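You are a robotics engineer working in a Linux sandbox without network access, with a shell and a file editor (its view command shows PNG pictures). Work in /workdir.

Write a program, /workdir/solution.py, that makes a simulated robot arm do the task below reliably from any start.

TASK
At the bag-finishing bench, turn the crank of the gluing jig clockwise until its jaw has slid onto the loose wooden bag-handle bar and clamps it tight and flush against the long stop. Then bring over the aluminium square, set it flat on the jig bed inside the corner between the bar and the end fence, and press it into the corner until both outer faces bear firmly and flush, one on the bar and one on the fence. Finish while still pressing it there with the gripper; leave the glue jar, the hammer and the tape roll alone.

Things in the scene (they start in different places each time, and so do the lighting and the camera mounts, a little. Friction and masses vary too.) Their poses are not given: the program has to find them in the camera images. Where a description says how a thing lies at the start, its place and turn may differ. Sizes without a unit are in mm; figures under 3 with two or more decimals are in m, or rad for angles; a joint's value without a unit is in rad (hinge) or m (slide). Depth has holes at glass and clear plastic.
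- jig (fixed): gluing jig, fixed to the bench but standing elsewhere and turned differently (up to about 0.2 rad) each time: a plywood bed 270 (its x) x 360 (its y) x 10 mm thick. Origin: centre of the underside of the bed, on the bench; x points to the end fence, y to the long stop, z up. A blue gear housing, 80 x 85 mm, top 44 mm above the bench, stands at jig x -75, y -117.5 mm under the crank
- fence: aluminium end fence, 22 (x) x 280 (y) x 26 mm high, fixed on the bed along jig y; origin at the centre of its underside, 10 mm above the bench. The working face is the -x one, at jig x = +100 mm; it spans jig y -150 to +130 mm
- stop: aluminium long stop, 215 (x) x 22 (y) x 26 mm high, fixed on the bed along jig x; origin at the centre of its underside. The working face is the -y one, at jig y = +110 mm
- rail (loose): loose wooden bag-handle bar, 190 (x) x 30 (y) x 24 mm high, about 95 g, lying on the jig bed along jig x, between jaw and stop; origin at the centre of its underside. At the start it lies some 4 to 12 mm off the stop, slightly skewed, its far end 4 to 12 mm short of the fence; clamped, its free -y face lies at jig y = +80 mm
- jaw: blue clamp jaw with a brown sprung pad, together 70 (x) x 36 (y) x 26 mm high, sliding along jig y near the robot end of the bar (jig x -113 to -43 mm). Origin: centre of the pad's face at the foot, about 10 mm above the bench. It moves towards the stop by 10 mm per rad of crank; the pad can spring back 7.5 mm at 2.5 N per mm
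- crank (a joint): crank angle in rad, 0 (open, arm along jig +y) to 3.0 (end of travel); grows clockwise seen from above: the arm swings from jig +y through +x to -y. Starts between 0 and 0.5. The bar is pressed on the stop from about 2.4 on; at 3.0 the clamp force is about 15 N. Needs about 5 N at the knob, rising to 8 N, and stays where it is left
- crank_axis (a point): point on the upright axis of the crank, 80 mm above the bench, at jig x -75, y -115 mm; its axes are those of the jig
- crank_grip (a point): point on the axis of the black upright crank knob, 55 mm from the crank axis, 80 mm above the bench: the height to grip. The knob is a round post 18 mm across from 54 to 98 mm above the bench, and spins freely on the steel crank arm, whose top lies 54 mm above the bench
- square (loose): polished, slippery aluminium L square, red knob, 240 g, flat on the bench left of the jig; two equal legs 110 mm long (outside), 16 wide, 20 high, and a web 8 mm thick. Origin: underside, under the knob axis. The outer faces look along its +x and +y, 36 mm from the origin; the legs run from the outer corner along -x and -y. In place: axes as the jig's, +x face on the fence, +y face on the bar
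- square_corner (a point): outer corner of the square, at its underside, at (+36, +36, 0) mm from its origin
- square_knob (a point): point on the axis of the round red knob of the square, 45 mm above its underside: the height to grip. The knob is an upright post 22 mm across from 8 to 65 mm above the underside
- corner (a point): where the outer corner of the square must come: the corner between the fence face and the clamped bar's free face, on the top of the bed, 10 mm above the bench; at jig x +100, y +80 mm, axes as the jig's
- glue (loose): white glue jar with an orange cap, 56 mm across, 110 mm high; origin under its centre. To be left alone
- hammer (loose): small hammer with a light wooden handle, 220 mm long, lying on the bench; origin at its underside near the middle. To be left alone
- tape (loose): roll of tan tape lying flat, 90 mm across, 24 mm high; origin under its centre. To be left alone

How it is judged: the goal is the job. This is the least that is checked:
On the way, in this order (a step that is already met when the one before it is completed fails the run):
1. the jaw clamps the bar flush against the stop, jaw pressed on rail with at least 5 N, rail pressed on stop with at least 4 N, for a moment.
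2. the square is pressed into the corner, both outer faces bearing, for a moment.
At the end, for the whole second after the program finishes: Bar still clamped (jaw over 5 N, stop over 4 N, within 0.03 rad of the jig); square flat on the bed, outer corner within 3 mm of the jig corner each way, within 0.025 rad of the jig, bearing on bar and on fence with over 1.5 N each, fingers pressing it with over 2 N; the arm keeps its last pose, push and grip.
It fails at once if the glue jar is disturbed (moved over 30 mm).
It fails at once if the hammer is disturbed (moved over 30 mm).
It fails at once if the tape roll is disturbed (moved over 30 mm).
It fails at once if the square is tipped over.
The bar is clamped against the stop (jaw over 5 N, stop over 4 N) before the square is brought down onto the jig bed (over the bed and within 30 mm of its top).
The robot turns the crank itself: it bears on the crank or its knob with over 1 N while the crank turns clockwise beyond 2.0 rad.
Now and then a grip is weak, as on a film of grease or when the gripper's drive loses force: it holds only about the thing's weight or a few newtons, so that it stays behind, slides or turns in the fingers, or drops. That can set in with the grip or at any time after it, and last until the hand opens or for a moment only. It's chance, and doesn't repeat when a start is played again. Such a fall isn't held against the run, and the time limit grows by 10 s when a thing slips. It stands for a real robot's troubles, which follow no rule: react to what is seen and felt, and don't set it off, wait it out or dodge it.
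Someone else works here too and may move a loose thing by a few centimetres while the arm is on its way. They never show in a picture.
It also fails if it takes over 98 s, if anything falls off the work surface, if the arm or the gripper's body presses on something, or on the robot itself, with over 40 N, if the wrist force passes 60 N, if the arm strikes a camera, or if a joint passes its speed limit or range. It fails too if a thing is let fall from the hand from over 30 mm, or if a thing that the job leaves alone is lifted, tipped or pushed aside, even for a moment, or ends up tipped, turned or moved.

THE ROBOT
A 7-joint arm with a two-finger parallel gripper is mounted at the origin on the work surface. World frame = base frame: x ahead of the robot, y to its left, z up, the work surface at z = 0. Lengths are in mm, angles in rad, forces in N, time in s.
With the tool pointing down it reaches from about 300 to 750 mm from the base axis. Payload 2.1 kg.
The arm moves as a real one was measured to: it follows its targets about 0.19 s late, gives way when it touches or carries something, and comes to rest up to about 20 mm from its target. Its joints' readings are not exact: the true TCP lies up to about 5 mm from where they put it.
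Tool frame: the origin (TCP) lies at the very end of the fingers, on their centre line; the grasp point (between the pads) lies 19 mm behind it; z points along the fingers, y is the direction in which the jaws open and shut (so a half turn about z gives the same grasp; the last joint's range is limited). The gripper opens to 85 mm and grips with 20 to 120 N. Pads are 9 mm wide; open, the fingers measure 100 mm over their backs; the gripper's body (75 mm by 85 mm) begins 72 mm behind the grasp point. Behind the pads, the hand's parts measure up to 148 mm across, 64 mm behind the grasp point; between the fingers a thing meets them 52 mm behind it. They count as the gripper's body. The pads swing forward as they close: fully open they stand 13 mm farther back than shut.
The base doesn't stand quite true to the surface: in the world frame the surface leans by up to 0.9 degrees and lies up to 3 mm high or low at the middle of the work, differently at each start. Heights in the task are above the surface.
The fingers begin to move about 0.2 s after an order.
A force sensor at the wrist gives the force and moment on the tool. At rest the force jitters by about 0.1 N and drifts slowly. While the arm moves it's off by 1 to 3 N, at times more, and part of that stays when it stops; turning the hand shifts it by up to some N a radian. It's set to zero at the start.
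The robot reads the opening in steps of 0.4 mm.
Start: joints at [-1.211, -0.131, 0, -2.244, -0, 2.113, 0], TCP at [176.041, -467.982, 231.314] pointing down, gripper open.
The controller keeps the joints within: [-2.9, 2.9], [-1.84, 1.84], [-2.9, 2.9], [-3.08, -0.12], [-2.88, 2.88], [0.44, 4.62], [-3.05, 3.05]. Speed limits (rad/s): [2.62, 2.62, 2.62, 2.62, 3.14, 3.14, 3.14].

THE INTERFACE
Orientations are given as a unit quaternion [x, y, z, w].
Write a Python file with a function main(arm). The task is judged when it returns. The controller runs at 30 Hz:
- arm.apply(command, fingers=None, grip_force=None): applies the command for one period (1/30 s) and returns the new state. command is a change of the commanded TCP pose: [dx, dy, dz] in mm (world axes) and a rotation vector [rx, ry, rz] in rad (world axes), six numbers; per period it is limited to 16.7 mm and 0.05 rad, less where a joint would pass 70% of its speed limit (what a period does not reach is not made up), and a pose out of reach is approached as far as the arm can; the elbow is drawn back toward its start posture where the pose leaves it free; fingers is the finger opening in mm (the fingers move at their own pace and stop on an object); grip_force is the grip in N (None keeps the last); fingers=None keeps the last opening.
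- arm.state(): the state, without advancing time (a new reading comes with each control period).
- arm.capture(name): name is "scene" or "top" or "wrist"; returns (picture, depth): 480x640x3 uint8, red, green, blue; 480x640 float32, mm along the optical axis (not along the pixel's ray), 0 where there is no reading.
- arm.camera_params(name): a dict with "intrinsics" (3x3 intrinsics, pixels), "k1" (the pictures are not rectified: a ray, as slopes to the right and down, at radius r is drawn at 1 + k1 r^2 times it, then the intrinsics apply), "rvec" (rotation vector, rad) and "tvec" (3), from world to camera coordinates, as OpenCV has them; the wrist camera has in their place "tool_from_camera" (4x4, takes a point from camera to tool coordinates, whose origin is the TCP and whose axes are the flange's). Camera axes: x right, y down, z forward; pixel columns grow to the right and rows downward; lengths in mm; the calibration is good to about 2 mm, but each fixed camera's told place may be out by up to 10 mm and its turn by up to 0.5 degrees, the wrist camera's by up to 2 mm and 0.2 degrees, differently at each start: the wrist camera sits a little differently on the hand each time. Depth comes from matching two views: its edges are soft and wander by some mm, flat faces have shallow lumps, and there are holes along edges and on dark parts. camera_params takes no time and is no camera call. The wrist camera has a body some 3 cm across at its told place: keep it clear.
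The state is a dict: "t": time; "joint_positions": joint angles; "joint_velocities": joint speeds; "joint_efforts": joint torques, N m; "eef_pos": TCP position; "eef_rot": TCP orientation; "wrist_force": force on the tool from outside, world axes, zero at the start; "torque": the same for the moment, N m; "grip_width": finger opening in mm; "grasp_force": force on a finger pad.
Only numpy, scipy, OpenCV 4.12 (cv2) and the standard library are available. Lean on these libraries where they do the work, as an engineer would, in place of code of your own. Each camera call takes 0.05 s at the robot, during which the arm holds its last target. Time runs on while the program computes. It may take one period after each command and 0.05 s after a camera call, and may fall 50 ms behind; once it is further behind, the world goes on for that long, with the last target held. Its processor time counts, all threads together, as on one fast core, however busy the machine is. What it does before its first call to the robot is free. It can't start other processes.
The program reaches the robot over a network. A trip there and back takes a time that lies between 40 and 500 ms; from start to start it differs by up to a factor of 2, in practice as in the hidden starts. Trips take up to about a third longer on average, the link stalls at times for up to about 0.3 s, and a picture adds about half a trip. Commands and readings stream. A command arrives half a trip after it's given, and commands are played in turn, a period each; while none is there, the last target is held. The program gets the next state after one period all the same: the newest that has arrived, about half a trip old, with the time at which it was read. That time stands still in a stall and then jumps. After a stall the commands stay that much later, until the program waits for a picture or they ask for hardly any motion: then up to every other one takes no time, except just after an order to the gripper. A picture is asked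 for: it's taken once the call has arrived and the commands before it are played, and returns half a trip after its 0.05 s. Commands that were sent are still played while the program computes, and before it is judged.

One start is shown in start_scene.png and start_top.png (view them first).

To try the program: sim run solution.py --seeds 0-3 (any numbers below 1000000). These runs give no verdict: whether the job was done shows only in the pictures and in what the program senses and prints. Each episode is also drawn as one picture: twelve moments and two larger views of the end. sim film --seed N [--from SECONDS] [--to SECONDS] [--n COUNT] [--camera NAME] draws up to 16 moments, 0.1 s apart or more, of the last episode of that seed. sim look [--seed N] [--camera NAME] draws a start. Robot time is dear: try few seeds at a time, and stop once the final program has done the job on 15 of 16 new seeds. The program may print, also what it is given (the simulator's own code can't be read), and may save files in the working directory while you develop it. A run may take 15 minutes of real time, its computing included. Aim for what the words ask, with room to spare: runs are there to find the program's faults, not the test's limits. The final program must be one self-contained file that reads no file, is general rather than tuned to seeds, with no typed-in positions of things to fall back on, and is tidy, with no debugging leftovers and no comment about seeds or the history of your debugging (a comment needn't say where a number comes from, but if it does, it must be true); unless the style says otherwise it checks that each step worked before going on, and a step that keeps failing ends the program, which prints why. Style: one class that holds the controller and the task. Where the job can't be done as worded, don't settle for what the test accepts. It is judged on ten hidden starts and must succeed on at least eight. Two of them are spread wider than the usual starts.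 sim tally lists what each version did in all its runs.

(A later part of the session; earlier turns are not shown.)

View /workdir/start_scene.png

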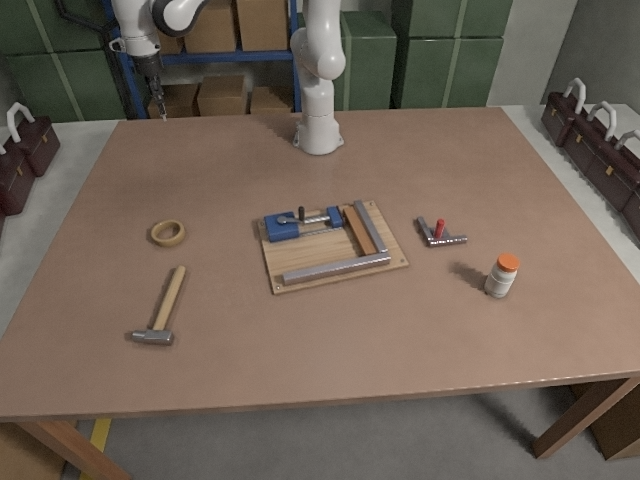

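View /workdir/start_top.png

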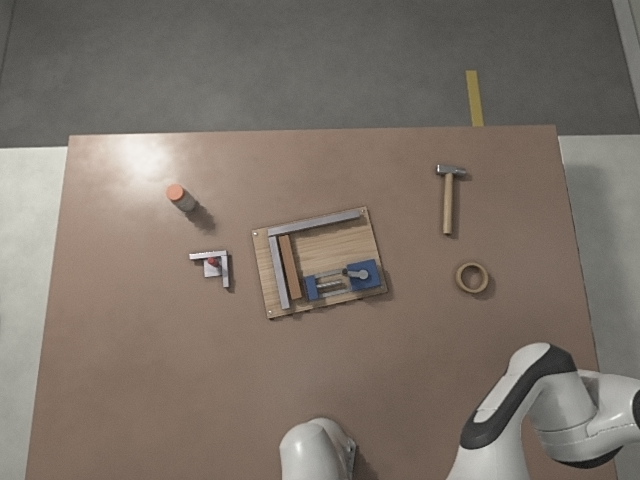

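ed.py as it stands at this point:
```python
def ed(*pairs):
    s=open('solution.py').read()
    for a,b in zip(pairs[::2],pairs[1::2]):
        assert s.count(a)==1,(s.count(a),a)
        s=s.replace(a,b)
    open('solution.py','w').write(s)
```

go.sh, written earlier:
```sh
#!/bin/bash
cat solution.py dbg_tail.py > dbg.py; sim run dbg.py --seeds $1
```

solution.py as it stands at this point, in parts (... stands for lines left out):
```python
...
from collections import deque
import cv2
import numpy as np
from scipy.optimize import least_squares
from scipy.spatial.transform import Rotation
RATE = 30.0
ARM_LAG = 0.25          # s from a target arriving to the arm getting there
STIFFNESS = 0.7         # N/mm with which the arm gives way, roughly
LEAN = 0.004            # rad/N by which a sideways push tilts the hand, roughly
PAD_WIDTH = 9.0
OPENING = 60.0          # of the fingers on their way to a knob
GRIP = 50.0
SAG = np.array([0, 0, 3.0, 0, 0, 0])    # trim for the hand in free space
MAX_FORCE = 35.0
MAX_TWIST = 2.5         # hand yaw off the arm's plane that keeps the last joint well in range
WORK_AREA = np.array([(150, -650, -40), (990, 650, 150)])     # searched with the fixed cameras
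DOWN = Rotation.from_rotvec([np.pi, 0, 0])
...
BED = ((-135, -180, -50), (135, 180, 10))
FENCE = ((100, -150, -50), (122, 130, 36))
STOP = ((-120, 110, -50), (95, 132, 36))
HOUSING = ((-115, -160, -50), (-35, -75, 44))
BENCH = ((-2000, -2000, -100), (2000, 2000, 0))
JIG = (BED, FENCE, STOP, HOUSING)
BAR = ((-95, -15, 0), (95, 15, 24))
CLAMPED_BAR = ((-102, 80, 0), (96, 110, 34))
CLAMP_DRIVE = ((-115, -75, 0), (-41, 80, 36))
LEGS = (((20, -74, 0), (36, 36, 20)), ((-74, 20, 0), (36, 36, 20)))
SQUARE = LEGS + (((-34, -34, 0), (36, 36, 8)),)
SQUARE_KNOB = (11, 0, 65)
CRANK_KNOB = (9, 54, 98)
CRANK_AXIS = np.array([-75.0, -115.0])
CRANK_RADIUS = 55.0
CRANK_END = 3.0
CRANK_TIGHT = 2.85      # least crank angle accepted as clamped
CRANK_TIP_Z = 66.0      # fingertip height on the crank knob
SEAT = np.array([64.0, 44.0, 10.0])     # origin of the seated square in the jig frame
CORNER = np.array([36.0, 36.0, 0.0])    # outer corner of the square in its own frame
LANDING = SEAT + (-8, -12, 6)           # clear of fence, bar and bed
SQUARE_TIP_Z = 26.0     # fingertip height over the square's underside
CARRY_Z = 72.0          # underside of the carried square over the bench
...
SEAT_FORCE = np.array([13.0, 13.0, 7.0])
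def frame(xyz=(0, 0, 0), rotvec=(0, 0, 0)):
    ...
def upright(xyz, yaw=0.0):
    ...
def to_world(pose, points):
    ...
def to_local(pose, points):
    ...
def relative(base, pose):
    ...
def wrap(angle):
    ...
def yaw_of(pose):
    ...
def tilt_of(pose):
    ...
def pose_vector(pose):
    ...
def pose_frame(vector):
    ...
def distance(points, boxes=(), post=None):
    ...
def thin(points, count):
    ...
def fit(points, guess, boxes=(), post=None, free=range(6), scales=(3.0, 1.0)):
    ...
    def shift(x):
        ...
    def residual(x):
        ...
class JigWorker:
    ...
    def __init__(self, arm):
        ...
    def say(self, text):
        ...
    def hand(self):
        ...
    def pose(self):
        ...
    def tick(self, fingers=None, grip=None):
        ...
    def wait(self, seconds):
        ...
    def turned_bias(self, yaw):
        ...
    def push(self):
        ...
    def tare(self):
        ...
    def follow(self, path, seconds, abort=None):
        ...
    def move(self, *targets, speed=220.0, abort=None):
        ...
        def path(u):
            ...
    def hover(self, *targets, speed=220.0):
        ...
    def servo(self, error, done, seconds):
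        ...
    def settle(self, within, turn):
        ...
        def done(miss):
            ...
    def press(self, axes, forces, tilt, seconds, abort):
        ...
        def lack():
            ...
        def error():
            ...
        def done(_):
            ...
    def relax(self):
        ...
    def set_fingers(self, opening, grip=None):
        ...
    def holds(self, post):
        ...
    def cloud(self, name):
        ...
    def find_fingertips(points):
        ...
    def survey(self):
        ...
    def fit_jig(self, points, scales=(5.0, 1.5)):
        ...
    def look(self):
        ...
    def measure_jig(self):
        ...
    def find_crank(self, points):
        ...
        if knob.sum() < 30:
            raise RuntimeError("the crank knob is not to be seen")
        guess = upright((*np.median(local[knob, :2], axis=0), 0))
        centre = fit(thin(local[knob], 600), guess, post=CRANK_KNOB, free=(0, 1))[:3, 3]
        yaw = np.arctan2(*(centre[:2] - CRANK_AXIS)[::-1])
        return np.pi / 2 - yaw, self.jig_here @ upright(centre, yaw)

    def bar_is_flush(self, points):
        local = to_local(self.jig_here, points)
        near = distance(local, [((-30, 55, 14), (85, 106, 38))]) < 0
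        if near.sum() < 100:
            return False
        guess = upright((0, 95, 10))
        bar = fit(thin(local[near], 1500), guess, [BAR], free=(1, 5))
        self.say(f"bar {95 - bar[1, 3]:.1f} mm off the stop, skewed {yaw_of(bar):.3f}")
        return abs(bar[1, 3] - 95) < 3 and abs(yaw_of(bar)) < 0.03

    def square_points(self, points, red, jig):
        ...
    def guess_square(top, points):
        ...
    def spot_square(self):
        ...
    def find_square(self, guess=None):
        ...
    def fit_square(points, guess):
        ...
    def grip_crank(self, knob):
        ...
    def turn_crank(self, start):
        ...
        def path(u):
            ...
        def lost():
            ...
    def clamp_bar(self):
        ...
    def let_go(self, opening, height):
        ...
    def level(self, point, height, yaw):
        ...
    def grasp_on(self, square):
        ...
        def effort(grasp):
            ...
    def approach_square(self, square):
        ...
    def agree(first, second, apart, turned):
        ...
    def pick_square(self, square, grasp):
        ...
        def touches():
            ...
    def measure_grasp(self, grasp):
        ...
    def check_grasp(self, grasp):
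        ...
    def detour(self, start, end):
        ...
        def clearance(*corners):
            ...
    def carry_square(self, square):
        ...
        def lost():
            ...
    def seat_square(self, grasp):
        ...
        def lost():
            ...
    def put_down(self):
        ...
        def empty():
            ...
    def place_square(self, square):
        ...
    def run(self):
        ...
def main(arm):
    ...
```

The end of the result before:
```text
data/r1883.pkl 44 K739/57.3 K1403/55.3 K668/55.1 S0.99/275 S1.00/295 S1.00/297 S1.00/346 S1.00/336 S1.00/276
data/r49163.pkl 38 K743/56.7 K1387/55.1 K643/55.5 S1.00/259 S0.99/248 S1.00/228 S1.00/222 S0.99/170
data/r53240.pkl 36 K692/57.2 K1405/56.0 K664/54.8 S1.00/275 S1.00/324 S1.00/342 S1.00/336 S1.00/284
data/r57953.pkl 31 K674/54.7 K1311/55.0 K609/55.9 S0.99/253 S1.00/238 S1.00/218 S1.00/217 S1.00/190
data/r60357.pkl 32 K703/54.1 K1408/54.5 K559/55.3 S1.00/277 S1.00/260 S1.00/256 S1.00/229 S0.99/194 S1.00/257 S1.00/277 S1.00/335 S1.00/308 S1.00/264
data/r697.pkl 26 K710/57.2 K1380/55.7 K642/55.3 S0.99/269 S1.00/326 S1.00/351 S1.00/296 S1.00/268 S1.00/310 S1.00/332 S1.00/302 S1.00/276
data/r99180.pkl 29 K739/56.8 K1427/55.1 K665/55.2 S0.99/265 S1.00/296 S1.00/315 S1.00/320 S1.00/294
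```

```bash
cd /workdir; sed -n 1,52p solution.py; echo ......; sed -n '/^class /,$p' solution.py; awk 'length>100{print FNR}' solution.py
```

```text
"""Clamp the bar in the gluing jig, then press the square into the corner.

Lengths are in mm, angles in rad, forces in N. Frames are 4x4 matrices. A hand pose is the
vector [x, y, z, tilt about x, tilt about y, yaw], in which zero angles mean pointing down.
"""
from collections import deque

import cv2
import numpy as np
from scipy.optimize import least_squares
from scipy.spatial.transform import Rotation

RATE = 30.0
ARM_LAG = 0.25          # s from a target arriving to the arm getting there
STIFFNESS = 0.7         # N/mm with which the arm gives way, roughly
LEAN = 0.004            # rad/N by which a sideways push tilts the hand, roughly
PAD_WIDTH = 9.0
OPENING = 60.0          # of the fingers on their way to a knob
GRIP = 50.0
SAG = np.array([0, 0, 3.0, 0, 0, 0])    # trim for the hand in free space
MAX_FORCE = 35.0
MAX_TWIST = 2.5         # hand yaw off the arm's plane that keeps the last joint well in range
WORK_AREA = np.array([(150, -650, -40), (990, 650, 150)])     # searched with the fixed cameras
DOWN = Rotation.from_rotvec([np.pi, 0, 0])

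# Solids in their own frames: boxes as (low corner, high corner), posts as (radius, foot, top).
# The fixed ones reach down into the bench, so that only their tops and sides count as faces.
BED = ((-135, -180, -50), (135, 180, 10))
FENCE = ((100, -150, -50), (122, 130, 36))
STOP = ((-120, 110, -50), (95, 132, 36))
HOUSING = ((-115, -160, -50), (-35, -75, 44))
BENCH = ((-2000, -2000, -100), (2000, 2000, 0))
JIG = (BED, FENCE, STOP, HOUSING)
BAR = ((-95, -15, 0), (95, 15, 24))
CLAMPED_BAR = ((-102, 80, 0), (96, 110, 34))
CLAMP_DRIVE = ((-115, -75, 0), (-41, 80, 36))
LEGS = (((20, -74, 0), (36, 36, 20)), ((-74, 20, 0), (36, 36, 20)))
SQUARE = LEGS + (((-34, -34, 0), (36, 36, 8)),)
SQUARE_KNOB = (11, 0, 65)
CRANK_KNOB = (9, 54, 98)

CRANK_AXIS = np.array([-75.0, -115.0])
CRANK_RADIUS = 55.0
CRANK_END = 3.0
CRANK_TIGHT = 2.85      # least crank angle accepted as clamped
CRANK_TIP_Z = 66.0      # fingertip height on the crank knob
SEAT = np.array([64.0, 44.0, 10.0])     # origin of the seated square in the jig frame
CORNER = np.array([36.0, 36.0, 0.0])    # outer corner of the square in its own frame
LANDING = SEAT + (-8, -12, 6)           # clear of fence, bar and bed
SQUARE_TIP_Z = 26.0     # fingertip height over the square's underside
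CARRY_Z = 72.0          # underside of the carried square over the bench
# Push towards fence, bar and bed; friction takes up to half of the first two.
......
class JigWorker:
    """The arm controller, the perception and the job."""

    def __init__(self, arm):
        self.arm = arm
        self.state = arm.state()
        self.goal = self.pose()         # where the hand should be
        self.trim = np.zeros(6)         # added to the goal to make up for sag and friction
        self.sent = self.goal.copy()
        self.delay = 0.7                # s from giving a command to reading its effect
        self.forces = deque([self.state["wrist_force"]], maxlen=5)
        self.unloaded = []              # (hand yaw, force reading) with nothing touched
        self.bias = np.zeros(2)         # part of the force reading that turns with the hand
        self.zero = np.zeros(3)
        self.rays = {}
        self.camera_offset = None       # where the wrist camera sees the fingers' centre line
        self.jig = None                 # from the view of the whole jig
        self.jig_here = None            # from the latest wrist view
        self.tall = np.empty((0, 2))    # where things stand higher than the carried square

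    def say(self, text):
        print(f"{self.state['t']:5.1f} s  {text}")

    # ------------------------------------------------------------------ control

    def hand(self):
        rotation = Rotation.from_quat(self.state["eef_rot"]) * DOWN
        return frame(self.state["eef_pos"], rotation.as_rotvec())

    def pose(self):
        return pose_vector(self.hand())

    def tick(self, fingers=None, grip=None):
        """Command the trimmed goal for one period."""
        step = self.goal + self.trim - self.sent
        step /= max(1, np.linalg.norm(step[:3]) / 14, np.linalg.norm(step[3:]) / 0.045)
        turn = pose_frame(self.sent + step)[:3, :3] @ pose_frame(self.sent)[:3, :3].T
        self.sent = self.sent + step
        command = np.r_[step[:3], Rotation.from_matrix(turn).as_rotvec()]
        self.state = self.arm.apply(command, fingers=fingers, grip_force=grip)
        self.forces.append(self.state["wrist_force"])

    def wait(self, seconds):
        for _ in range(round(seconds * RATE)):
            self.tick()

    def turned_bias(self, yaw):
        return upright((0, 0, 0), yaw)[:3, :2] @ self.bias

    def push(self):
        """Force that the hand puts on what it touches."""
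        return self.zero + self.turned_bias(self.pose()[5]) - np.mean(self.forces, axis=0)

    def tare(self):
        """Zero the force with the hand at rest, and learn how the zero turns with the hand."""
        reading = np.mean(self.forces, axis=0)
        self.unloaded.append((self.pose()[5], reading))
        rows = np.vstack([np.c_[upright((0, 0, 0), yaw)[:2, :2], np.eye(2)]
                          for yaw, _ in self.unloaded])
        values = np.concatenate([force[:2] for _, force in self.unloaded])
        self.bias = np.linalg.lstsq(rows, values, rcond=0.02)[0][:2]
        self.zero = reading - self.turned_bias(self.pose()[5])

    def follow(self, path, seconds, abort=None):
        """Follow path(0..1) smoothly and let the arm catch up. False if abort() ended it."""
        count = max(round(seconds * RATE), 1)
        for i in range(1, count + round(self.delay * RATE) + 1):
            self.goal = path((1 - np.cos(np.pi * min(i / count, 1))) / 2)
            self.tick()
            if np.linalg.norm(self.push()) > MAX_FORCE or (abort and abort()):
                if np.linalg.norm(self.push()) > 7:
                    self.relax()
                self.wait(self.delay)
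                return False
        return True

    def move(self, *targets, speed=220.0, abort=None):
        """Move through frames, with the corners between them rounded."""
        knots = np.array([self.goal] + [pose_vector(target) for target in targets])
        steps = np.diff(knots, axis=0)
        times = np.maximum(np.linalg.norm(steps[:, :3], axis=1) / speed,
                           np.linalg.norm(steps[:, 3:], axis=1) / 0.85) + 0.25 / len(steps)
        marks = np.r_[0, np.cumsum(times)] / times.sum()

        def path(u):
            near = u + np.linspace(-1, 1, 7) * min(0.06, u, 1 - u)
            return np.array([np.interp(near, marks, axis).mean() for axis in knots.T])

        return self.follow(path, times.sum(), abort)

    def hover(self, *targets, speed=220.0):
        """Move the empty hand through free space, come to rest and zero the force."""
        self.trim = SAG.copy()
        if not self.move(*targets, speed=speed):
            raise RuntimeError("the hand ran into something")
        self.wait(0.2)
        self.tare()

    def servo(self, error, done, seconds):
        """Trim the command until done(), allowing for the corrections still on their way."""
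        history = deque([self.trim.copy()] * round(self.delay * RATE))
        steady = 0
        for _ in range(round(seconds * RATE)):
            miss = error()
            steady = steady + 1 if done(miss) else 0
            if steady >= 4:
                return True
            self.trim = self.trim + 0.25 * (history.popleft() + miss - self.trim)
            history.append(self.trim)
            self.tick()
        return False

    def settle(self, within, turn):
        """Bring the hand onto its goal in free space, giving up if something is in the way."""
        def done(miss):
            there = np.linalg.norm(miss[:3]) < within and np.abs(miss[3:]).max() < turn
            return there or np.linalg.norm(self.push()) > 15

        self.servo(lambda: self.goal - self.pose(), done, 3.0)

    def press(self, axes, forces, tilt, seconds, abort):
        """Bear along the given world axes with the given forces; hold the rest of the pose."""
        axes = np.atleast_2d(axes)

        def lack():
            return (forces - axes @ self.push()) @ axes

        def error():
            miss = self.goal - self.pose()
            miss[:3] += lack() / STIFFNESS - axes @ miss[:3] @ axes
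            miss[3:] *= 0.6
            return miss

        def done(_):
            level = np.abs(self.goal - self.pose())[3:5].max() < tilt
            return abort() or (level and np.abs(axes @ lack()).max() < 1.5)

        step = lack()
        step = np.r_[step / STIFFNESS, LEAN * step[1], -LEAN * step[0], 0]
        for _ in range(15):
            self.trim = self.trim + step / 15
            self.tick()
        self.wait(self.delay)
        self.servo(error, done, seconds)

    def relax(self):
        """Take the pressure off, leaving the hand where it is."""
        self.goal = self.pose()
        self.trim = SAG.copy()
        self.wait(0.4)

    def set_fingers(self, opening, grip=None):
        """Order the fingers and wait until they stand still."""
        self.tick(opening, grip)
        self.wait(self.delay)
        widths = deque(maxlen=6)
        stamps = deque(maxlen=6)
        for _ in range(round(2 * RATE)):
            self.tick()
            widths.append(self.state["grip_width"])
            stamps.append(self.state["t"])
            if len(set(stamps)) >= 5 and np.ptp(widths) < 0.5:
                break

    def holds(self, post):
        return abs(self.state["grip_width"] - 2 * post[0]) < 4

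    # --------------------------------------------------------------- perception

    def cloud(self, name):
        """Take a picture: its world points, off depth edges and the hand, and the red ones."""
        picture, depth = self.arm.capture(name)
        self.state = self.arm.state()
        camera = self.arm.camera_params(name)
        if name not in self.rays:
            pixels = np.mgrid[:480, :640][::-1].reshape(2, -1).T.astype(np.float32)
            slopes = cv2.undistortPoints(pixels[:, None], camera["intrinsics"],
                                         np.array([camera["k1"], 0, 0, 0]))
            self.rays[name] = np.dstack([slopes.reshape(480, 640, 2), np.ones((480, 640))])
        depth = cv2.medianBlur(depth, 3)
        points = self.rays[name] * depth[..., None]
        keep = depth > 0
        if name == "wrist":
            points = to_world(camera["tool_from_camera"], points) * (1, -1, -1)
            jump = cv2.morphologyEx(depth, cv2.MORPH_GRADIENT, np.ones((3, 3), np.uint8))
            smooth = jump < 0.035 * depth
            if self.camera_offset is None:
                self.camera_offset = self.find_fingertips(points[smooth])
            points -= self.camera_offset
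            side = np.abs(points[..., 1]) - self.state["grip_width"] / 2
            finger = (points[..., 2] > -2) & (np.abs(points[..., 0]) < 14) & (side > -1)
            own = keep & (finger | (points[..., 2] > 50))
            keep = smooth & (cv2.dilate(own.astype(np.uint8), np.ones((7, 7), np.uint8)) == 0)
            points = to_world(self.hand(), points)
        else:
            points = to_local(frame(camera["tvec"], camera["rvec"]), points)
            keep &= np.all((points > WORK_AREA[0]) & (points < WORK_AREA[1]), axis=-1)
            bench = fit(thin(points[keep], 1500), frame(), [BENCH], free=(2, 3, 4), scales=(8.0, 3.0))
            points = to_local(bench, points)
        r, g, b = np.moveaxis(picture.astype(np.float32), -1, 0)
        red = (r > 1.45 * g) & (r > g + 20) & (g - b < 0.2 * (r - g))
        return points[keep], points[keep & red]

    @staticmethod
    def find_fingertips(points):
        """Sideways error of the wrist camera, from the fully open fingers in the hand frame."""
        tips = points[(np.abs(points[:, 0]) < 12) & (np.abs(points[:, 2] - 23) < 6)]
        left, right = (tips[np.abs(tips[:, 1] - y) < 9] for y in (45, -45))
        if min(len(left), len(right)) < 15:
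            return np.zeros(3)
        near_face = min(np.percentile(tip[:, 0], 25) for tip in (left, right))
        middle = (np.percentile(left[:, 1], 5) + np.percentile(right[:, 1], 95)) / 2
        return np.clip([near_face + PAD_WIDTH / 2, middle, 0], -4, 4)

    def survey(self):
        """Find the jig roughly from the top camera, and time the link."""
        points, _ = self.cloud("top")
        stamps = [self.state["t"]]
        for _ in range(3):
            self.arm.capture("top")
            stamps.append(self.arm.state()["t"])
        self.delay = ARM_LAG + np.clip(np.median(np.diff(stamps)) - 0.05, 0.04, 0.7)
        low, cell = WORK_AREA[0, :2], 4.0
        size = ((WORK_AREA[1, :2] - low) / cell).astype(int)
        index = tuple(np.clip((points[:, :2] - low) // cell, 0, size - 1).astype(int).T)
        total, count = np.zeros((2, *size), np.float32)
        np.add.at(total, index, np.clip(points[:, 2], 0, 45))
        np.add.at(count, index, 1)
        heights = cv2.blur(total, (3, 3)) / np.maximum(cv2.blur(count, (3, 3)), 0.01)
        grid = np.moveaxis(np.mgrid[-48:49, -56:57], 0, -1) * cell
        matches = []
        for yaw in np.arange(-0.5, 0.51, 0.04):
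            local = grid @ upright((0, 0, 0), yaw)[:2, :2]
            model = np.max([np.all((local > lo[:2]) & (local < hi[:2]), axis=-1) * hi[2]
                            for lo, hi in JIG + (CLAMPED_BAR,)], axis=0).astype(np.float32)
            scores = cv2.matchTemplate(heights, model, cv2.TM_CCOEFF_NORMED)
            _, score, _, (column, row) = cv2.minMaxLoc(scores)
            matches.append((score, yaw, *(low + (np.array([row, column]) + 0.5) * cell - grid[0, 0])))
        score, yaw, x, y = max(matches)
        if score < 0.5:
            raise RuntimeError("the jig is not to be seen")
        self.jig = self.jig_here = upright((x, y, 0), yaw)
        off_jig = distance(to_local(self.jig, points) * (1, 1, 0), [BED]) > 10
        self.tall = thin(points[off_jig & (points[:, 2] > CARRY_Z - 15), :2], 300)
        self.say(f"jig near ({x:.0f}, {y:.0f}), turned {yaw:.2f}; delay {self.delay:.2f} s")

    def fit_jig(self, points, scales=(5.0, 1.5)):
        """Fit the jig and the bench around it, leaving out the jig's moving parts."""
        points = thin(points, 40000)
        local = to_local(self.jig, points)
        moving = distance(local, [CLAMP_DRIVE, ((-108, 55, 0), (93, 106, 36))]) < 3
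        moving |= local[:, 2] > 50
        edges = (distance(local * (1, 1, 0), JIG[1:]) < 12) & ~moving
        rest = (local[:, 2] < 22) & ~moving & ~edges
        rest &= np.linalg.norm(points[:, :2] - self.state["eef_pos"][:2], axis=1) < 260
        chosen = np.vstack([points[edges][:2000], points[rest][:1000]])
        return fit(chosen, self.jig, JIG + (BENCH,), scales=scales)

    def look(self):
        points, red = self.cloud("wrist")
        self.jig_here = self.fit_jig(points)
        return points, red
< truncated lines 316-351 >
...r[1, 3] - 95) < 3 and abs(yaw_of(bar)) < 0.03

    def square_points(self, points, red, jig):
        """The top of the square's knob and the loose points around it; None if it isn't seen."""
        red = thin(red[np.abs(to_local(jig, red)[:, 2] - 100) < 58], 400)
        if len(red) < 4:
            return None
        close = np.linalg.norm(red[:, None, :2] - red[:, :2], axis=-1) < 25
        red = red[close[close.sum(1).argmax()]]
        top = red[red[:, 2] > np.percentile(red[:, 2], 90) - 5].mean(0)
        points = thin(points[np.linalg.norm(points - top, axis=1) < 115], 12000)
        fixed = JIG + (BENCH, CLAMPED_BAR, CLAMP_DRIVE)
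        points = points[distance(to_local(jig, points), fixed) > 3.5][:1500]
        return (top, points) if len(points) > 100 else None

    @staticmethod
    def guess_square(top, points):
        """The best of many turns and leans of the square about the top of its knob."""
        leans = [(0, 0, 0)] + [(lean * np.cos(a), lean * np.sin(a), 0) for lean in (0.2, 0.4)
                               for a in np.arange(8) * np.pi / 4]
        guesses = [frame(top, lean) @ upright((0, 0, 1 - SQUARE_KNOB[2]), yaw)
                   for lean in leans for yaw in np.arange(30) * np.pi / 15]
        trial = np.array([to_local(guess, points[:200]) for guess in guesses])
        cost = np.minimum(np.abs(distance(trial, SQUARE, SQUARE_KNOB)), 8).sum(1)
        return guesses[cost.argmin()]

    def spot_square(self):
        """Rough, level frame of the square from the fixed cameras, or None."""
        jig = upright((*self.jig[:2, 3], 0), yaw_of(self.jig))
        for name in ("top", "scene"):
            seen = self.square_points(*self.cloud(name), jig)
            if seen is not None:
                square = fit(seen[1], self.guess_square(*seen), SQUARE, SQUARE_KNOB, scales=(4.0,))
                return upright((*square[:2, 3], max(square[2, 3], 0)), yaw_of(square))
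        return None

    def find_square(self, guess=None):
        """Frame of the square in a new wrist picture, or None if it isn't seen well."""
        points, red = self.look()
        seen = self.square_points(points, red, self.jig_here)
        if seen is None:
            return None
        top, points = seen
        if guess is not None and np.linalg.norm(to_local(guess, top) - (0, 0, SQUARE_KNOB[2])) < 10:
            square = self.fit_square(points, guess)
            if square is not None:
                return square
        return self.fit_square(points, self.guess_square(top, points))

    @staticmethod
    def fit_square(points, guess):
        square = fit(points, guess, SQUARE, SQUARE_KNOB)
        local = to_local(square, points)
        on = np.abs(distance(local, SQUARE, SQUARE_KNOB)) < 2
        leg_ends = on & (local[:, :2].min(1) < -40)
        return square if on.mean() > 0.6 and leg_ends.sum() > 25 else None

    # -------------------------------------------------------------------- crank

    def grip_crank(self, knob):
        """Close the fingers on the knob, across the crank arm. Returns the crank angle."""
        self.tick(OPENING)
        self.hover(knob @ upright((0, 0, 125)))
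        _, knob = self.find_crank(self.look()[0])
        if not self.move(knob @ upright((0, 0, CRANK_TIP_Z + 4)), speed=100.0,
                         abort=lambda: self.push()[2] < -8):
            return None
        angle, knob = self.find_crank(self.look()[0])
        self.trim += self.goal - self.pose()
        self.move(knob @ upright((0, 0, CRANK_TIP_Z)))
        self.settle(within=1.5, turn=0.02)
        self.set_fingers(0, GRIP)
        return angle if self.holds(CRANK_KNOB) else None

    def turn_crank(self, start):
        """Turn to the end of travel. The hand turns along, so that a pad drives the knob."""
        axis = self.jig_here @ upright((*CRANK_AXIS, 0))
        held = relative(axis, pose_frame(self.goal))
        trim = self.trim.copy()

        def path(u):
            begun = min(1, 8 * u)
            self.trim = trim * (1 - begun) + SAG * begun
            lead = upright((0, -18 * begun, 0))
            return pose_vector(axis @ upright((0, 0, 0), -u * (CRANK_END - start)) @ held @ lead)

        def lost():
            return not self.holds(CRANK_KNOB)

        if self.follow(path, 0.5 + (CRANK_END - start) / 0.75, lost):
            self.goal = self.pose()
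            self.trim = self.sent - self.goal
            tangent = -self.hand()[:3, 1]
            self.servo(lambda: np.r_[tangent * (17 - tangent @ self.push()) / STIFFNESS, 0, 0, 0],
                       lambda _: lost() or tangent @ self.push() > 14, 3.0)
        self.relax()

    def clamp_bar(self):
        for attempt in range(5):
            points = self.measure_jig()
            angle, knob = self.find_crank(points)
            self.say(f"crank at {angle:.2f}")
            if angle > CRANK_TIGHT:
                if not self.bar_is_flush(points):
                    raise RuntimeError("the crank is tight but the bar is not flush on the stop")
                return
            if attempt == 4:
                raise RuntimeError("the crank could not be turned to its end")
            angle = self.grip_crank(knob)
            if angle is None:
                self.say("missed the crank knob")
            else:
                self.turn_crank(angle)
            self.let_go(OPENING, 135)

    def let_go(self, opening, height):
        """Open the fingers and draw back along them to at least the given height."""
        self.set_fingers(opening)
        here = pose_frame(self.goal)
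        rise = max(height - to_local(self.jig, here[:3, 3])[2], 45)
        self.hover(here @ upright((0, 0, rise)), speed=160.0)
        self.tick(OPENING)

    # ------------------------------------------------------------------- square

    def level(self, point, height, yaw):
        """Frame parallel to the bench, over a world point and at a world yaw."""
        x, y, _ = to_local(self.jig_here, point)
        return self.jig_here @ upright((x, y, height), yaw - yaw_of(self.jig_here))

    def grasp_on(self, square):
        """Hand frame in the square's frame: jaws along the diagonal that it is pushed along."""
        def effort(grasp):
            pick, seat = (pose_vector(base @ grasp) for base in (square, self.jig @ upright(SEAT)))
            twist = max(abs(pose[5] - np.arctan2(pose[1], pose[0])) for pose in (pick, seat))
            return max(twist, MAX_TWIST), abs(pick[5] - self.goal[5]) + abs(seat[5] - pick[5])

        return min((upright((0, 0, SQUARE_TIP_Z), yaw) for yaw in (-np.pi / 4, 3 * np.pi / 4)),
                   key=effort)

    def approach_square(self, square):
        """Get the hand over the square, following it if it is moved: its frame and the grasp."""
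        for _ in range(6):
            if square is None:
                square = self.spot_square()
            if square is None:
                self.hover(self.jig @ upright((-100, -200, 260)))
                square = self.spot_square()
            if square is None:
                break
            if tilt_of(square) > 0.7:
                raise RuntimeError("the square lies on its side")
            grasp = self.grasp_on(square)
            self.hover(square @ upright((0, 0, 100)) @ grasp)
            expected, square = square, self.find_square(square)
            if square is not None:
                self.say(f"square at {square[:3, 3].round(1)}, turned {yaw_of(square):.2f}, "
                         f"tilted {tilt_of(square):.2f}")
                if self.agree(expected, square, 30, 0.3):
                    return square, grasp
        raise RuntimeError("the square is not to be found")

    @staticmethod
    def agree(first, second, apart, turned):
        change = relative(first, second)
        return (np.linalg.norm(change[:2, 3]) < apart
                and Rotation.from_matrix(change[:3, :3]).magnitude() < turned)

    def pick_square(self, square, grasp):
        """Go down and grip the square's knob. Returns the square's frame, None after a miss."""
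        def touches():
            return self.push()[2] < -8

        way_down = [square @ upright((0, 0, height)) @ grasp for height in (70, 5)]
        if not self.move(*way_down, speed=110.0, abort=touches):
            return None
        seen = self.find_square(square)
        if seen is None or not self.agree(square, seen, 12, 0.25):
            return None
        self.trim += self.goal - self.pose()
        self.move(seen @ grasp, abort=touches)
        self.settle(within=1.2, turn=0.01)
        self.set_fingers(0, GRIP)
        return seen if self.holds(SQUARE_KNOB) else None

    def measure_grasp(self, grasp):
        """The hand's frame in the square's frame as it is now; None if the square is gone."""
        if not self.holds(SQUARE_KNOB):
            return None
        square = self.find_square(self.hand() @ np.linalg.inv(grasp))
        return None if square is None else relative(square, self.hand())

    def check_grasp(self, grasp):
        """The same, but None too if the square has slid or turned much in the fingers."""
        seen = self.measure_grasp(grasp)
        if seen is None:
            return None
        firm = (abs(seen[2, 3] - SQUARE_TIP_Z) < 8 and tilt_of(seen) < 0.08
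                and self.agree(grasp, seen, 6, 0.25))
        return seen if firm else None

    def detour(self, start, end):
        """Points to pass between two places so that hand and square stay off tall things."""
        def clearance(*corners):
            path = np.vstack([np.linspace(a, b, 20) for a, b in zip(corners, corners[1:])])
            return np.linalg.norm(path[:, None, :2] - self.tall, axis=-1).min(initial=np.inf)

        wanted = min(115, clearance(start, start) - 3, clearance(end, end) - 3)
        if clearance(start, end) >= wanted:
            return []
        along = end - start
        across = np.cross(along, (0, 0, 1)) / np.linalg.norm(along)
        for side in sorted(range(-200, 201, 25), key=abs):
            for share in (0.5, 0.25, 0.0):
                via = start + share * along + side * across
                if 320 < np.hypot(*via[:2]) < 720 and clearance(start, via, end) >= wanted:
                    return [via]
        return [start + (0, 0, 75), end + (0, 0, 75)]

    def carry_square(self, square):
        """Lift the square and bring it over its seat. Returns the grasp, None after a slip."""
        def lost():
            return not self.holds(SQUARE_KNOB) or np.linalg.norm(self.push()) > 15

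        grasp = relative(square, self.hand())
        on_jig = relative(self.jig_here @ upright(SEAT), square)
        if self.agree(upright((-12, -12, 0)), on_jig, 22, 0.15) and on_jig[2, 3] < 3:
            return self.check_grasp(grasp)
        lifted = self.level(square[:3, 3], CARRY_Z, yaw_of(square)) @ grasp
        if not self.move(lifted, speed=100.0, abort=lost):
            return None
        grasp = self.check_grasp(grasp)
        if grasp is None:
            return None
        self.trim = np.array([0, 0, self.trim[2] + 0.7 * (self.goal - self.pose())[2], 0, 0, 0])
        over = self.jig @ upright((*LANDING[:2], CARRY_Z)) @ grasp
        first, last = self.goal, pose_vector(over)
        vias = self.detour(first[:3], last[:3])
        yaws = np.linspace(first[5], last[5], len(vias) + 2)[1:]
        if not self.move(*map(upright, vias, yaws), over, speed=170.0, abort=lost):
            return None
        self.wait(0.2)
        grasp = self.check_grasp(grasp)
        self.zero = self.zero - self.push() * (1, 1, 0)
        return grasp

    def seat_square(self, grasp):
        """Set the square on the bed and press it into the corner. True once it is seated."""
        def lost():
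            return not self.holds(SQUARE_KNOB)

        axes = self.jig_here[:3, :3].T * np.array([[1], [1], [-1]])
        self.trim = SAG.copy()
        if not self.move(self.jig_here @ upright(LANDING) @ grasp, speed=80.0,
                         abort=lambda: lost() or self.push()[2] < -8):
            return False
        self.press(axes[2], [3.0], 0.015, 3.0, lost)
        if not self.move(self.jig_here @ upright(SEAT + (2, 7, 6)) @ grasp, speed=30.0, abort=lost):
            return False
        for flat in (0.007, 0.010, 0.016):
            self.press(axes, SEAT_FORCE, 0.005, 5.0, lost)
            self.wait(self.delay)
            grasp = self.measure_grasp(grasp)
            if grasp is None:
                return False
            square = relative(self.jig_here, self.hand() @ np.linalg.inv(grasp))
            miss = to_world(square, CORNER) - SEAT - CORNER
            self.wait(0.2)
            bearing = axes @ self.push()
            self.say(f"corner off by {miss.round(1)}, turned {yaw_of(square):.3f}, "
                     f"tilted {tilt_of(square):.3f}, pushing {bearing.round(1)}")
            if (np.all(np.abs(miss) < (3, 3, 1.5)) and abs(yaw_of(square)) < 0.018
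                    and tilt_of(square) < flat
                    and np.all(bearing > SEAT_FORCE - 3.5) and not lost()):
                return True
            if np.abs(miss).max() > 6 or tilt_of(grasp) > 0.1:
                return False
            goal = pose_vector(self.jig_here @ upright(SEAT) @ grasp)
            self.trim[:3] += (self.goal - goal)[:3]
            self.goal = goal
        return False

    def put_down(self):
        """Lower whatever is still in the fingers until it rests, then let go."""
        def empty():
            return not (10 < self.state["grip_width"] < 45 and self.state["grasp_force"] > 0.3)

        rests = self.push()[2] < -2
        self.relax()
        if not (empty() or rests):
            self.move(self.level(self.goal[:3], SQUARE_TIP_Z - 8, self.goal[5]), speed=35.0,
                      abort=lambda: self.state["grip_width"] < 10 or self.push()[2] < -2.5)
            self.relax()
        self.let_go(OPENING if empty() else 40, 130)

    def place_square(self, square):
        self.tick(OPENING)
        for _ in range(6):
            square = self.pick_square(*self.approach_square(square))
            grasp = None if square is None else self.carry_square(square)
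            if grasp is not None and self.seat_square(grasp):
                return
            self.say("the square was missed, slipped or did not seat; taking it afresh")
            self.put_down()
            square = self.find_square()
        raise RuntimeError("the square could not be seated")

    def run(self):
        self.wait(0.2)
        self.tare()
        self.survey()
        square = self.spot_square()
        self.clamp_bar()
        self.place_square(square)
        self.say("done: the bar is clamped and the square is pressed into the corner")


def main(arm):
    np.set_printoptions(suppress=True)
    worker = JigWorker(arm)
    try:
        worker.run()
    except RuntimeError as error:
        worker.say(f"stopped: {error}")
335
375
```

```bash
cd /workdir; python3 - <<'E'
from ed import ed
ed('''            bench = fit(thin(points[keep], 1500), frame(), [BENCH], free=(2, 3, 4), scales=(8.0, 3.0))
''','''            bench = fit(thin(points[keep], 1500), frame(), [BENCH], free=(2, 3, 4), scales=(8, 3))
''',
'''            matches.append((score, yaw, *(low + (np.array([row, column]) + 0.5) * cell - grid[0, 0])))
''','''            centre = low + np.add((row, column), 0.5) * cell - grid[0, 0]
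            matches.append((score, yaw, *centre))
''',
'(0, 0, SQUARE_KNOB[2])) < 10:','(0, 0, SQUARE_KNOB[2])) < 18:',
'''CLAMP_DRIVE = ''','''BAR_ROOM = ((-108, 55, 0), (93, 106, 36))       # where the loose bar may lie
CLAMP_DRIVE = ''',
'[CLAMP_DRIVE, ((-108, 55, 0), (93, 106, 36))]','[CLAMP_DRIVE, BAR_ROOM]',
'''            if steady >= 4:
                return True
''','''            if steady >= 4:
                break
''',
'''            history.append(self.trim)
            self.tick()
        return False
''','''            history.append(self.trim)
            self.tick()
''',
'''        """Take a picture: its world points, off depth edges and the hand, and the red ones."""
''','''        """Take a picture; returns its points in the world, and the red ones among them.

        Wrist pictures lose the hand and the depth edges; the others are levelled on the bench.
        """
''',
'''    def look(self):
''','''    def look(self):
        """Take a wrist picture and refit the jig, as joint errors vary with the arm's pose."""
''',
'''    def bar_is_flush(self, points):
''','''    def bar_is_flush(self, points):
        """Whether the stretch of the bar beyond the jaw lies along the stop."""
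''',
'''    def fit_square(points, guess):
''','''    def fit_square(points, guess):
        """Refine a guess; None unless most points, some of them on a leg's end, fit it."""
''',
'''    def agree(first, second, apart, turned):
''','''    def agree(first, second, apart, turned):
        """Whether two frames differ by less than a sideways shift and an angle."""
''',
'''    def clamp_bar(self):
''','''    def clamp_bar(self):
        """Work the crank until the camera shows it tight and the bar flush."""
''',
'''    def place_square(self, square):
''','''    def place_square(self, square):
        """Pick, carry and seat the square, starting again from wherever it lies after a slip."""
''',
'''on_jig[2, 3] < 3:
''','''on_jig[2, 3] < 3:
            # It already lies at the corner and need not be lifted.
''',
'''        if self.follow(path, 0.5 + (CRANK_END - start) / 0.75, lost):
''','''        if self.follow(path, 0.5 + (CRANK_END - start) / 0.75, lost):
            # Push on with more than the crank needs, so that only its end stop can resist.
''')
E
awk 'length>100{print FNR}' solution.py; sim run solution.py --seeds 100-105
```

```text
seed 100: ran (56.84 s, 2.35 s of it while the program computed)
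  peaks (forces smoothed over 0.04 s; joint_speed as a share of its limit): {'wrist_N': 19.98, 'joint_speed': 0.38}
  printed:
      0.4 s  jig near (500, -116), turned -0.18; delay 0.44 s
      5.0 s  jig at [ 498.2 -106.3   -0.9], turned -0.178
      5.0 s  crank at 0.37
     23.0 s  jig at [ 498.4 -106.9   -0.9], turned -0.180
     23.0 s  crank at 3.00
     23.0 s  bar -0.7 mm off the stop, skewed -0.003
     26.6 s  square at [450.7 336.4  -1.1], turned -1.52, tilted 0.01
     32.2 s  the square was missed, slipped or did not seat; taking it afresh
     36.3 s  square at [449.2 328.8  -0.8], turned -1.48, tilted 0.01
     55.4 s  corner off by [ 1.7 -0.1 -0.2], turned 0.007, tilted 0.004, pushing [12.9 13.4  7.1]
     55.4 s  done: the bar is clamped and the square is pressed into the corner
seed 101: ran (60.88 s, 3.0 s of it while the program computed)
  peaks (forces smoothed over 0.04 s; joint_speed as a share of its limit): {'wrist_N': 19.36, 'joint_speed': 0.44}
  printed:
      0.3 s  jig near (604, -64), turned 0.02; delay 0.39 s
      5.1 s  jig at [598.9 -72.2  -1.1], turned 0.043
      5.1 s  crank at 0.50
     22.3 s  jig at [598.8 -71.8  -0.9], turned 0.043
     22.3 s  crank at 3.00
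     22.3 s  bar -0.7 mm off the stop, skewed 0.001
     25.5 s  square at [504.2 312.1  -0.5], turned -0.32, tilted 0.13
     43.3 s  corner off by [-0.7  3.9  4.4], turned -0.020, tilted 0.096, pushing [12.3 11.9  7.1]
     43.3 s  the square was missed, slipped or did not seat; taking it afresh
     47.3 s  square at [660.8 -25.5   9.6], turned 0.04, tilted 0.03
     59.5 s  corner off by [ 0.6  1.1 -0.1], turned -0.006, tilted 0.003, pushing [12.9 12.7  7.1]
     59.5 s  done: the bar is clamped and the square is pressed into the corner
seed 102: ran (47.56 s, 2.08 s of it while the program computed)
  peaks (forces smoothed over 0.04 s; joint_speed as a share of its limit): {'wrist_N': 19.58, 'joint_speed': 0.5}; upsets: ['square was moved 26 mm at 24.1 s']
  printed:
      0.3 s  jig near (516, -128), turned -0.10; delay 0.42 s
      4.7 s  jig at [ 501.5 -139.3   -5.7], turned -0.075
      4.7 s  crank at 0.50
     22.6 s  jig at [ 501.3 -139.4   -5.8], turned -0.074
     22.6 s  crank at 3.01
     22.6 s  bar -0.8 mm off the stop, skewed -0.006
     25.7 s  square at [454.7 217.3  -3. ], turned -2.56, tilted 0.00
     46.1 s  corner off by [ 1.7 -0.8 -0.1], turned 0.012, tilted 0.004, pushing [13.  13.3  6.5]
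     46.1 s  done: the bar is clamped and the square is pressed into the corner
seed 103: ran (54.95 s, 2.33 s of it while the program computed)
  peaks (forces smoothed over 0.04 s; joint_speed as a share of its limit): {'wrist_N': 19.9, 'joint_speed': 0.4}; upsets: ['square was moved 18 mm at 27.2 s']
  printed:
      0.4 s  jig near (532, -124), turned 0.14; delay 0.52 s
      5.4 s  jig at [ 527.2 -145.    -3.9], turned 0.150
      5.4 s  crank at 0.34
     24.8 s  jig at [ 526.9 -145.4   -4. ], turned 0.148
     24.8 s  crank at 3.01
     24.8 s  bar -0.9 mm off the stop, skewed -0.005
     29.6 s  square at [479.5 205.2  -3.7], turned -2.54, tilted 0.01
     31.3 s  square at [479.2 204.2  -4. ], turned -2.54, tilted 0.01
     53.5 s  corner off by [ 1.   0.9 -0.1], turned -0.008, tilted 0.002, pushing [12.9 13.   6.2]
     53.5 s  done: the bar is clamped and the square is pressed into the corner
seed 104: ran (44.23 s, 1.91 s of it while the program computed)
  peaks (forces smoothed over 0.04 s; joint_speed as a share of its limit): {'wrist_N': 19.95, 'joint_speed': 0.49}
  printed:
      0.3 s  jig near (532, -56), turned -0.14; delay 0.36 s
      4.7 s  jig at [540.2 -68.4  -1.7], turned -0.145
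      4.7 s  crank at 0.33
     22.0 s  jig at [539.9 -69.1  -1.8], turned -0.147
     22.0 s  crank at 2.99
     22.0 s  bar -1.0 mm off the stop, skewed 0.001
     25.0 s  square at [594.2 273.6   0.7], turned -0.65, tilted 0.01
     42.9 s  corner off by [ 0.5  0.9 -0.1], turned -0.002, tilted 0.002, pushing [12.9 13.2  6.8]
     42.9 s  done: the bar is clamped and the square is pressed into the corner
seed 105: ran (57.04 s, 2.31 s of it while the program computed)
  peaks (forces smoothed over 0.04 s; joint_speed as a share of its limit): {'wrist_N': 19.02, 'joint_speed': 0.4}; upsets: ['square was moved 29 mm at 26.2 s']
  printed:
      0.4 s  jig near (536, -56), turned -0.02; delay 0.43 s
      5.2 s  jig at [521.1 -75.    1.2], turned 0.010
      5.2 s  crank at 0.29
     24.0 s  jig at [520.8 -75.3   1.2], turned 0.011
     24.0 s  crank at 3.01
     24.0 s  bar -0.6 mm off the stop, skewed -0.002
     27.6 s  square at [382.3 359.9   1.7], turned 1.98, tilted 0.01
     33.3 s  the square was missed, slipped or did not seat; taking it afresh
     37.7 s  square at [395.1 366.1   1.7], turned 2.21, tilted 0.01
     55.6 s  corner off by [ 0.4  0.8 -0.1], turned -0.003, tilted 0.003, pushing [12.9 12.2  6.8]
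     55.6 s  done: the bar is clamped and the square is pressed into the corner
seed 100 drawn, picture: /workdir/pics/film_19_100.png
seed 101 drawn, picture: /workdir/pics/film_19_101.png
seed 102 drawn, picture: /workdir/pics/film_19_102.png
seed 103 drawn, picture: /workdir/pics/film_19_103.png
seed 104 drawn, picture: /workdir/pics/film_19_104.png
seed 105 drawn, picture: /workdir/pics/film_19_105.png
6 run
```

```bash
cd /workdir; sim film --seed 101 --from 25 --to 47 --n 16 --camera wrist; sim film --seed 105 --from 28 --to 35.5 --n 12 --camera wrist;  sim film --seed 100 --from 28 --to 34 --n 12 --camera wrist
```

```text
picture: /workdir/pics/part_0_101.png
picture: /workdir/pics/part_1_105.png
picture: /workdir/pics/part_2_100.png
```

View /workdir/pics/part_0_101.png

View /workdir/pics/part_1_105.png

View /workdir/pics/part_2_100.png

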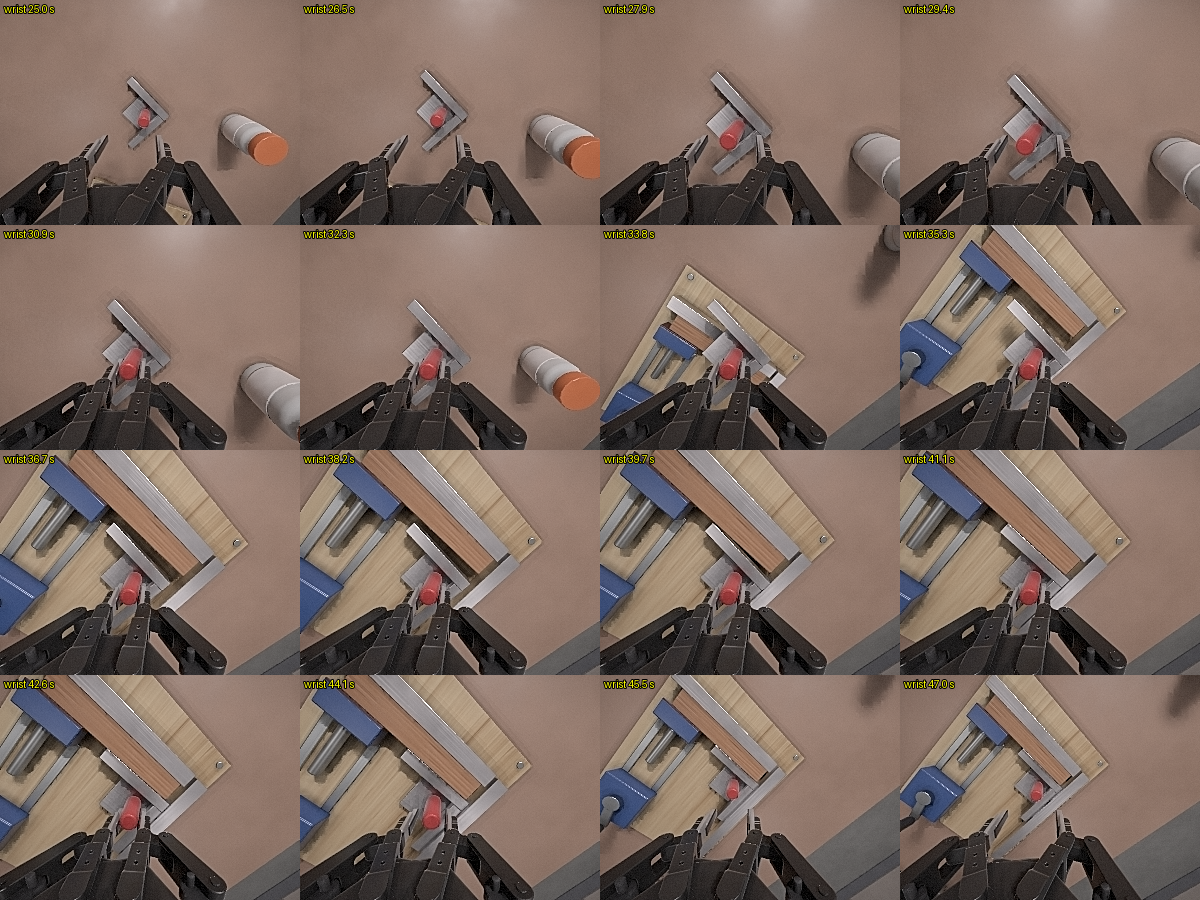

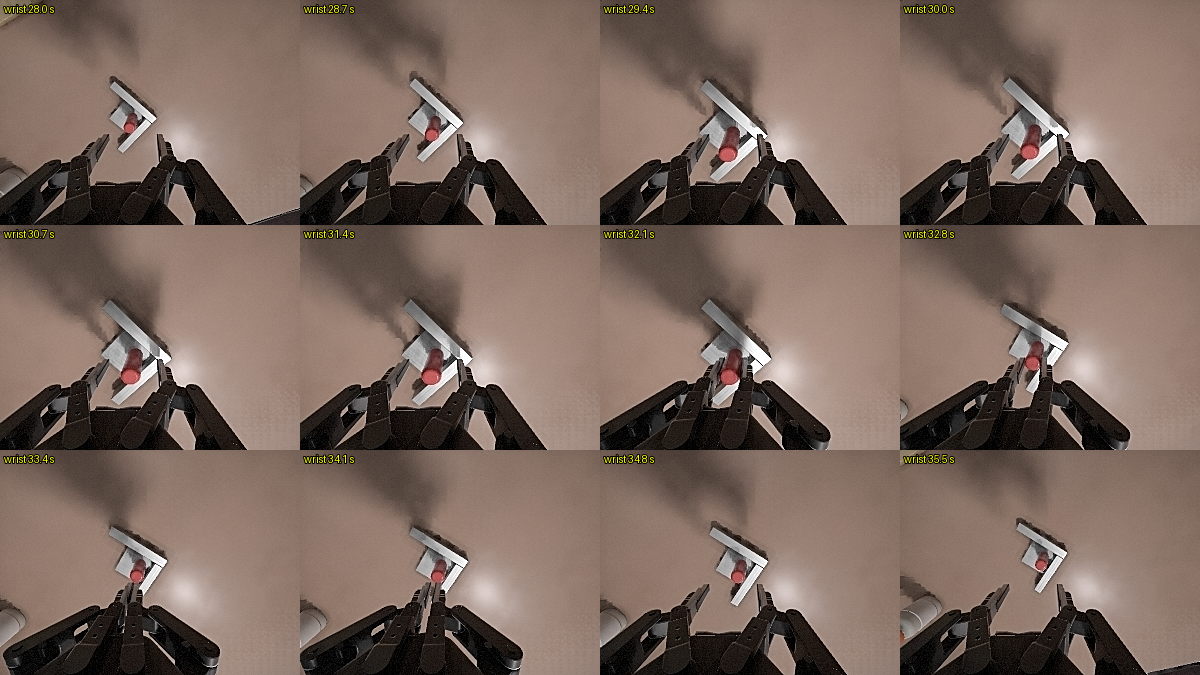

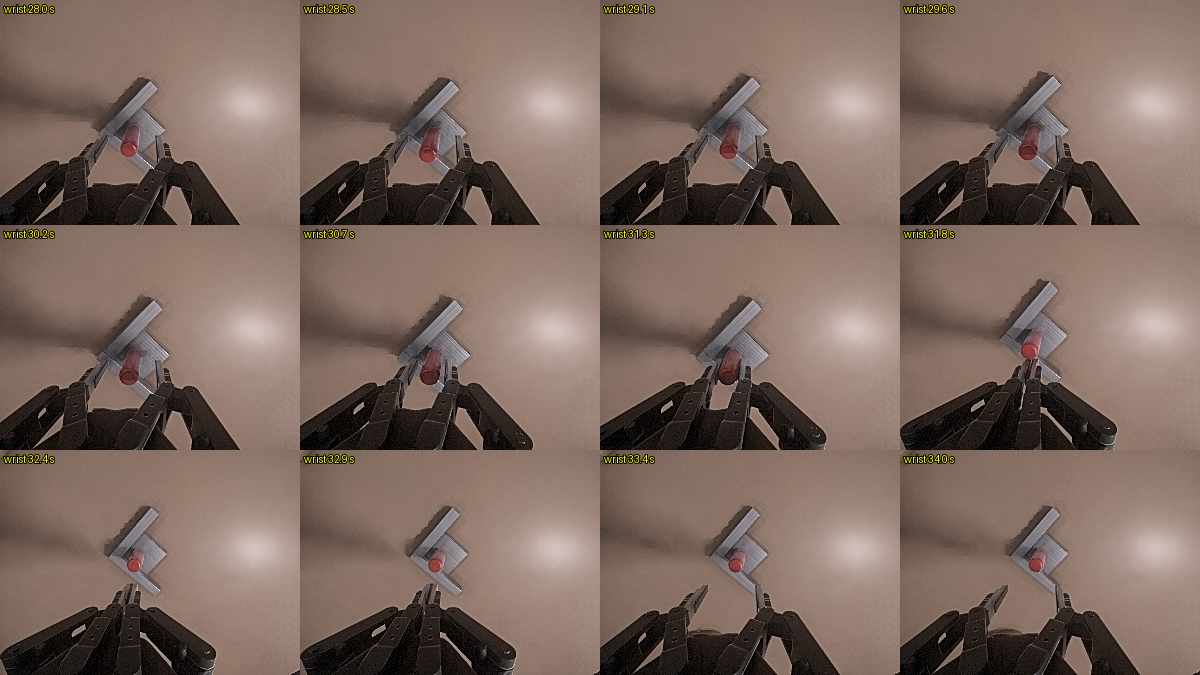

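```bash
cd /workdir; ./go.sh 101
```

```text
seed 101: ran (57.27 s, 2.42 s of it while the program computed)
  peaks (forces smoothed over 0.04 s; joint_speed as a share of its limit): {'wrist_N': 19.7, 'joint_speed': 0.44}
  printed:
      0.3 s  jig near (604, -64), turned 0.02; delay 0.40 s
      5.2 s  jig at [598.9 -72.2  -1.1], turned 0.043
      5.2 s  crank at 0.50
     22.3 s  jig at [599.  -72.1  -0.9], turned 0.042
     22.3 s  crank at 3.00
     22.3 s  bar -0.9 mm off the stop, skewed 0.001
     25.5 s  square at [506.8 313.8  -0.6], turned -0.37, tilted 0.13
     31.9 s  the square was missed, slipped or did not seat; taking it afresh
     38.7 s  square at [499.3 313.7  -4.6], turned -0.35, tilted 0.03
     55.9 s  corner off by [ 0.5  1.3 -0.1], turned -0.005, tilted 0.002, pushing [13.1 13.4  6.8]
     55.9 s  done: the bar is clamped and the square is pressed into the corner
    data/r8902.pkl [2.19183361 1.20448039 0.        ]
seed 101 drawn, picture: /workdir/pics/film_20_101.png
1 run
```

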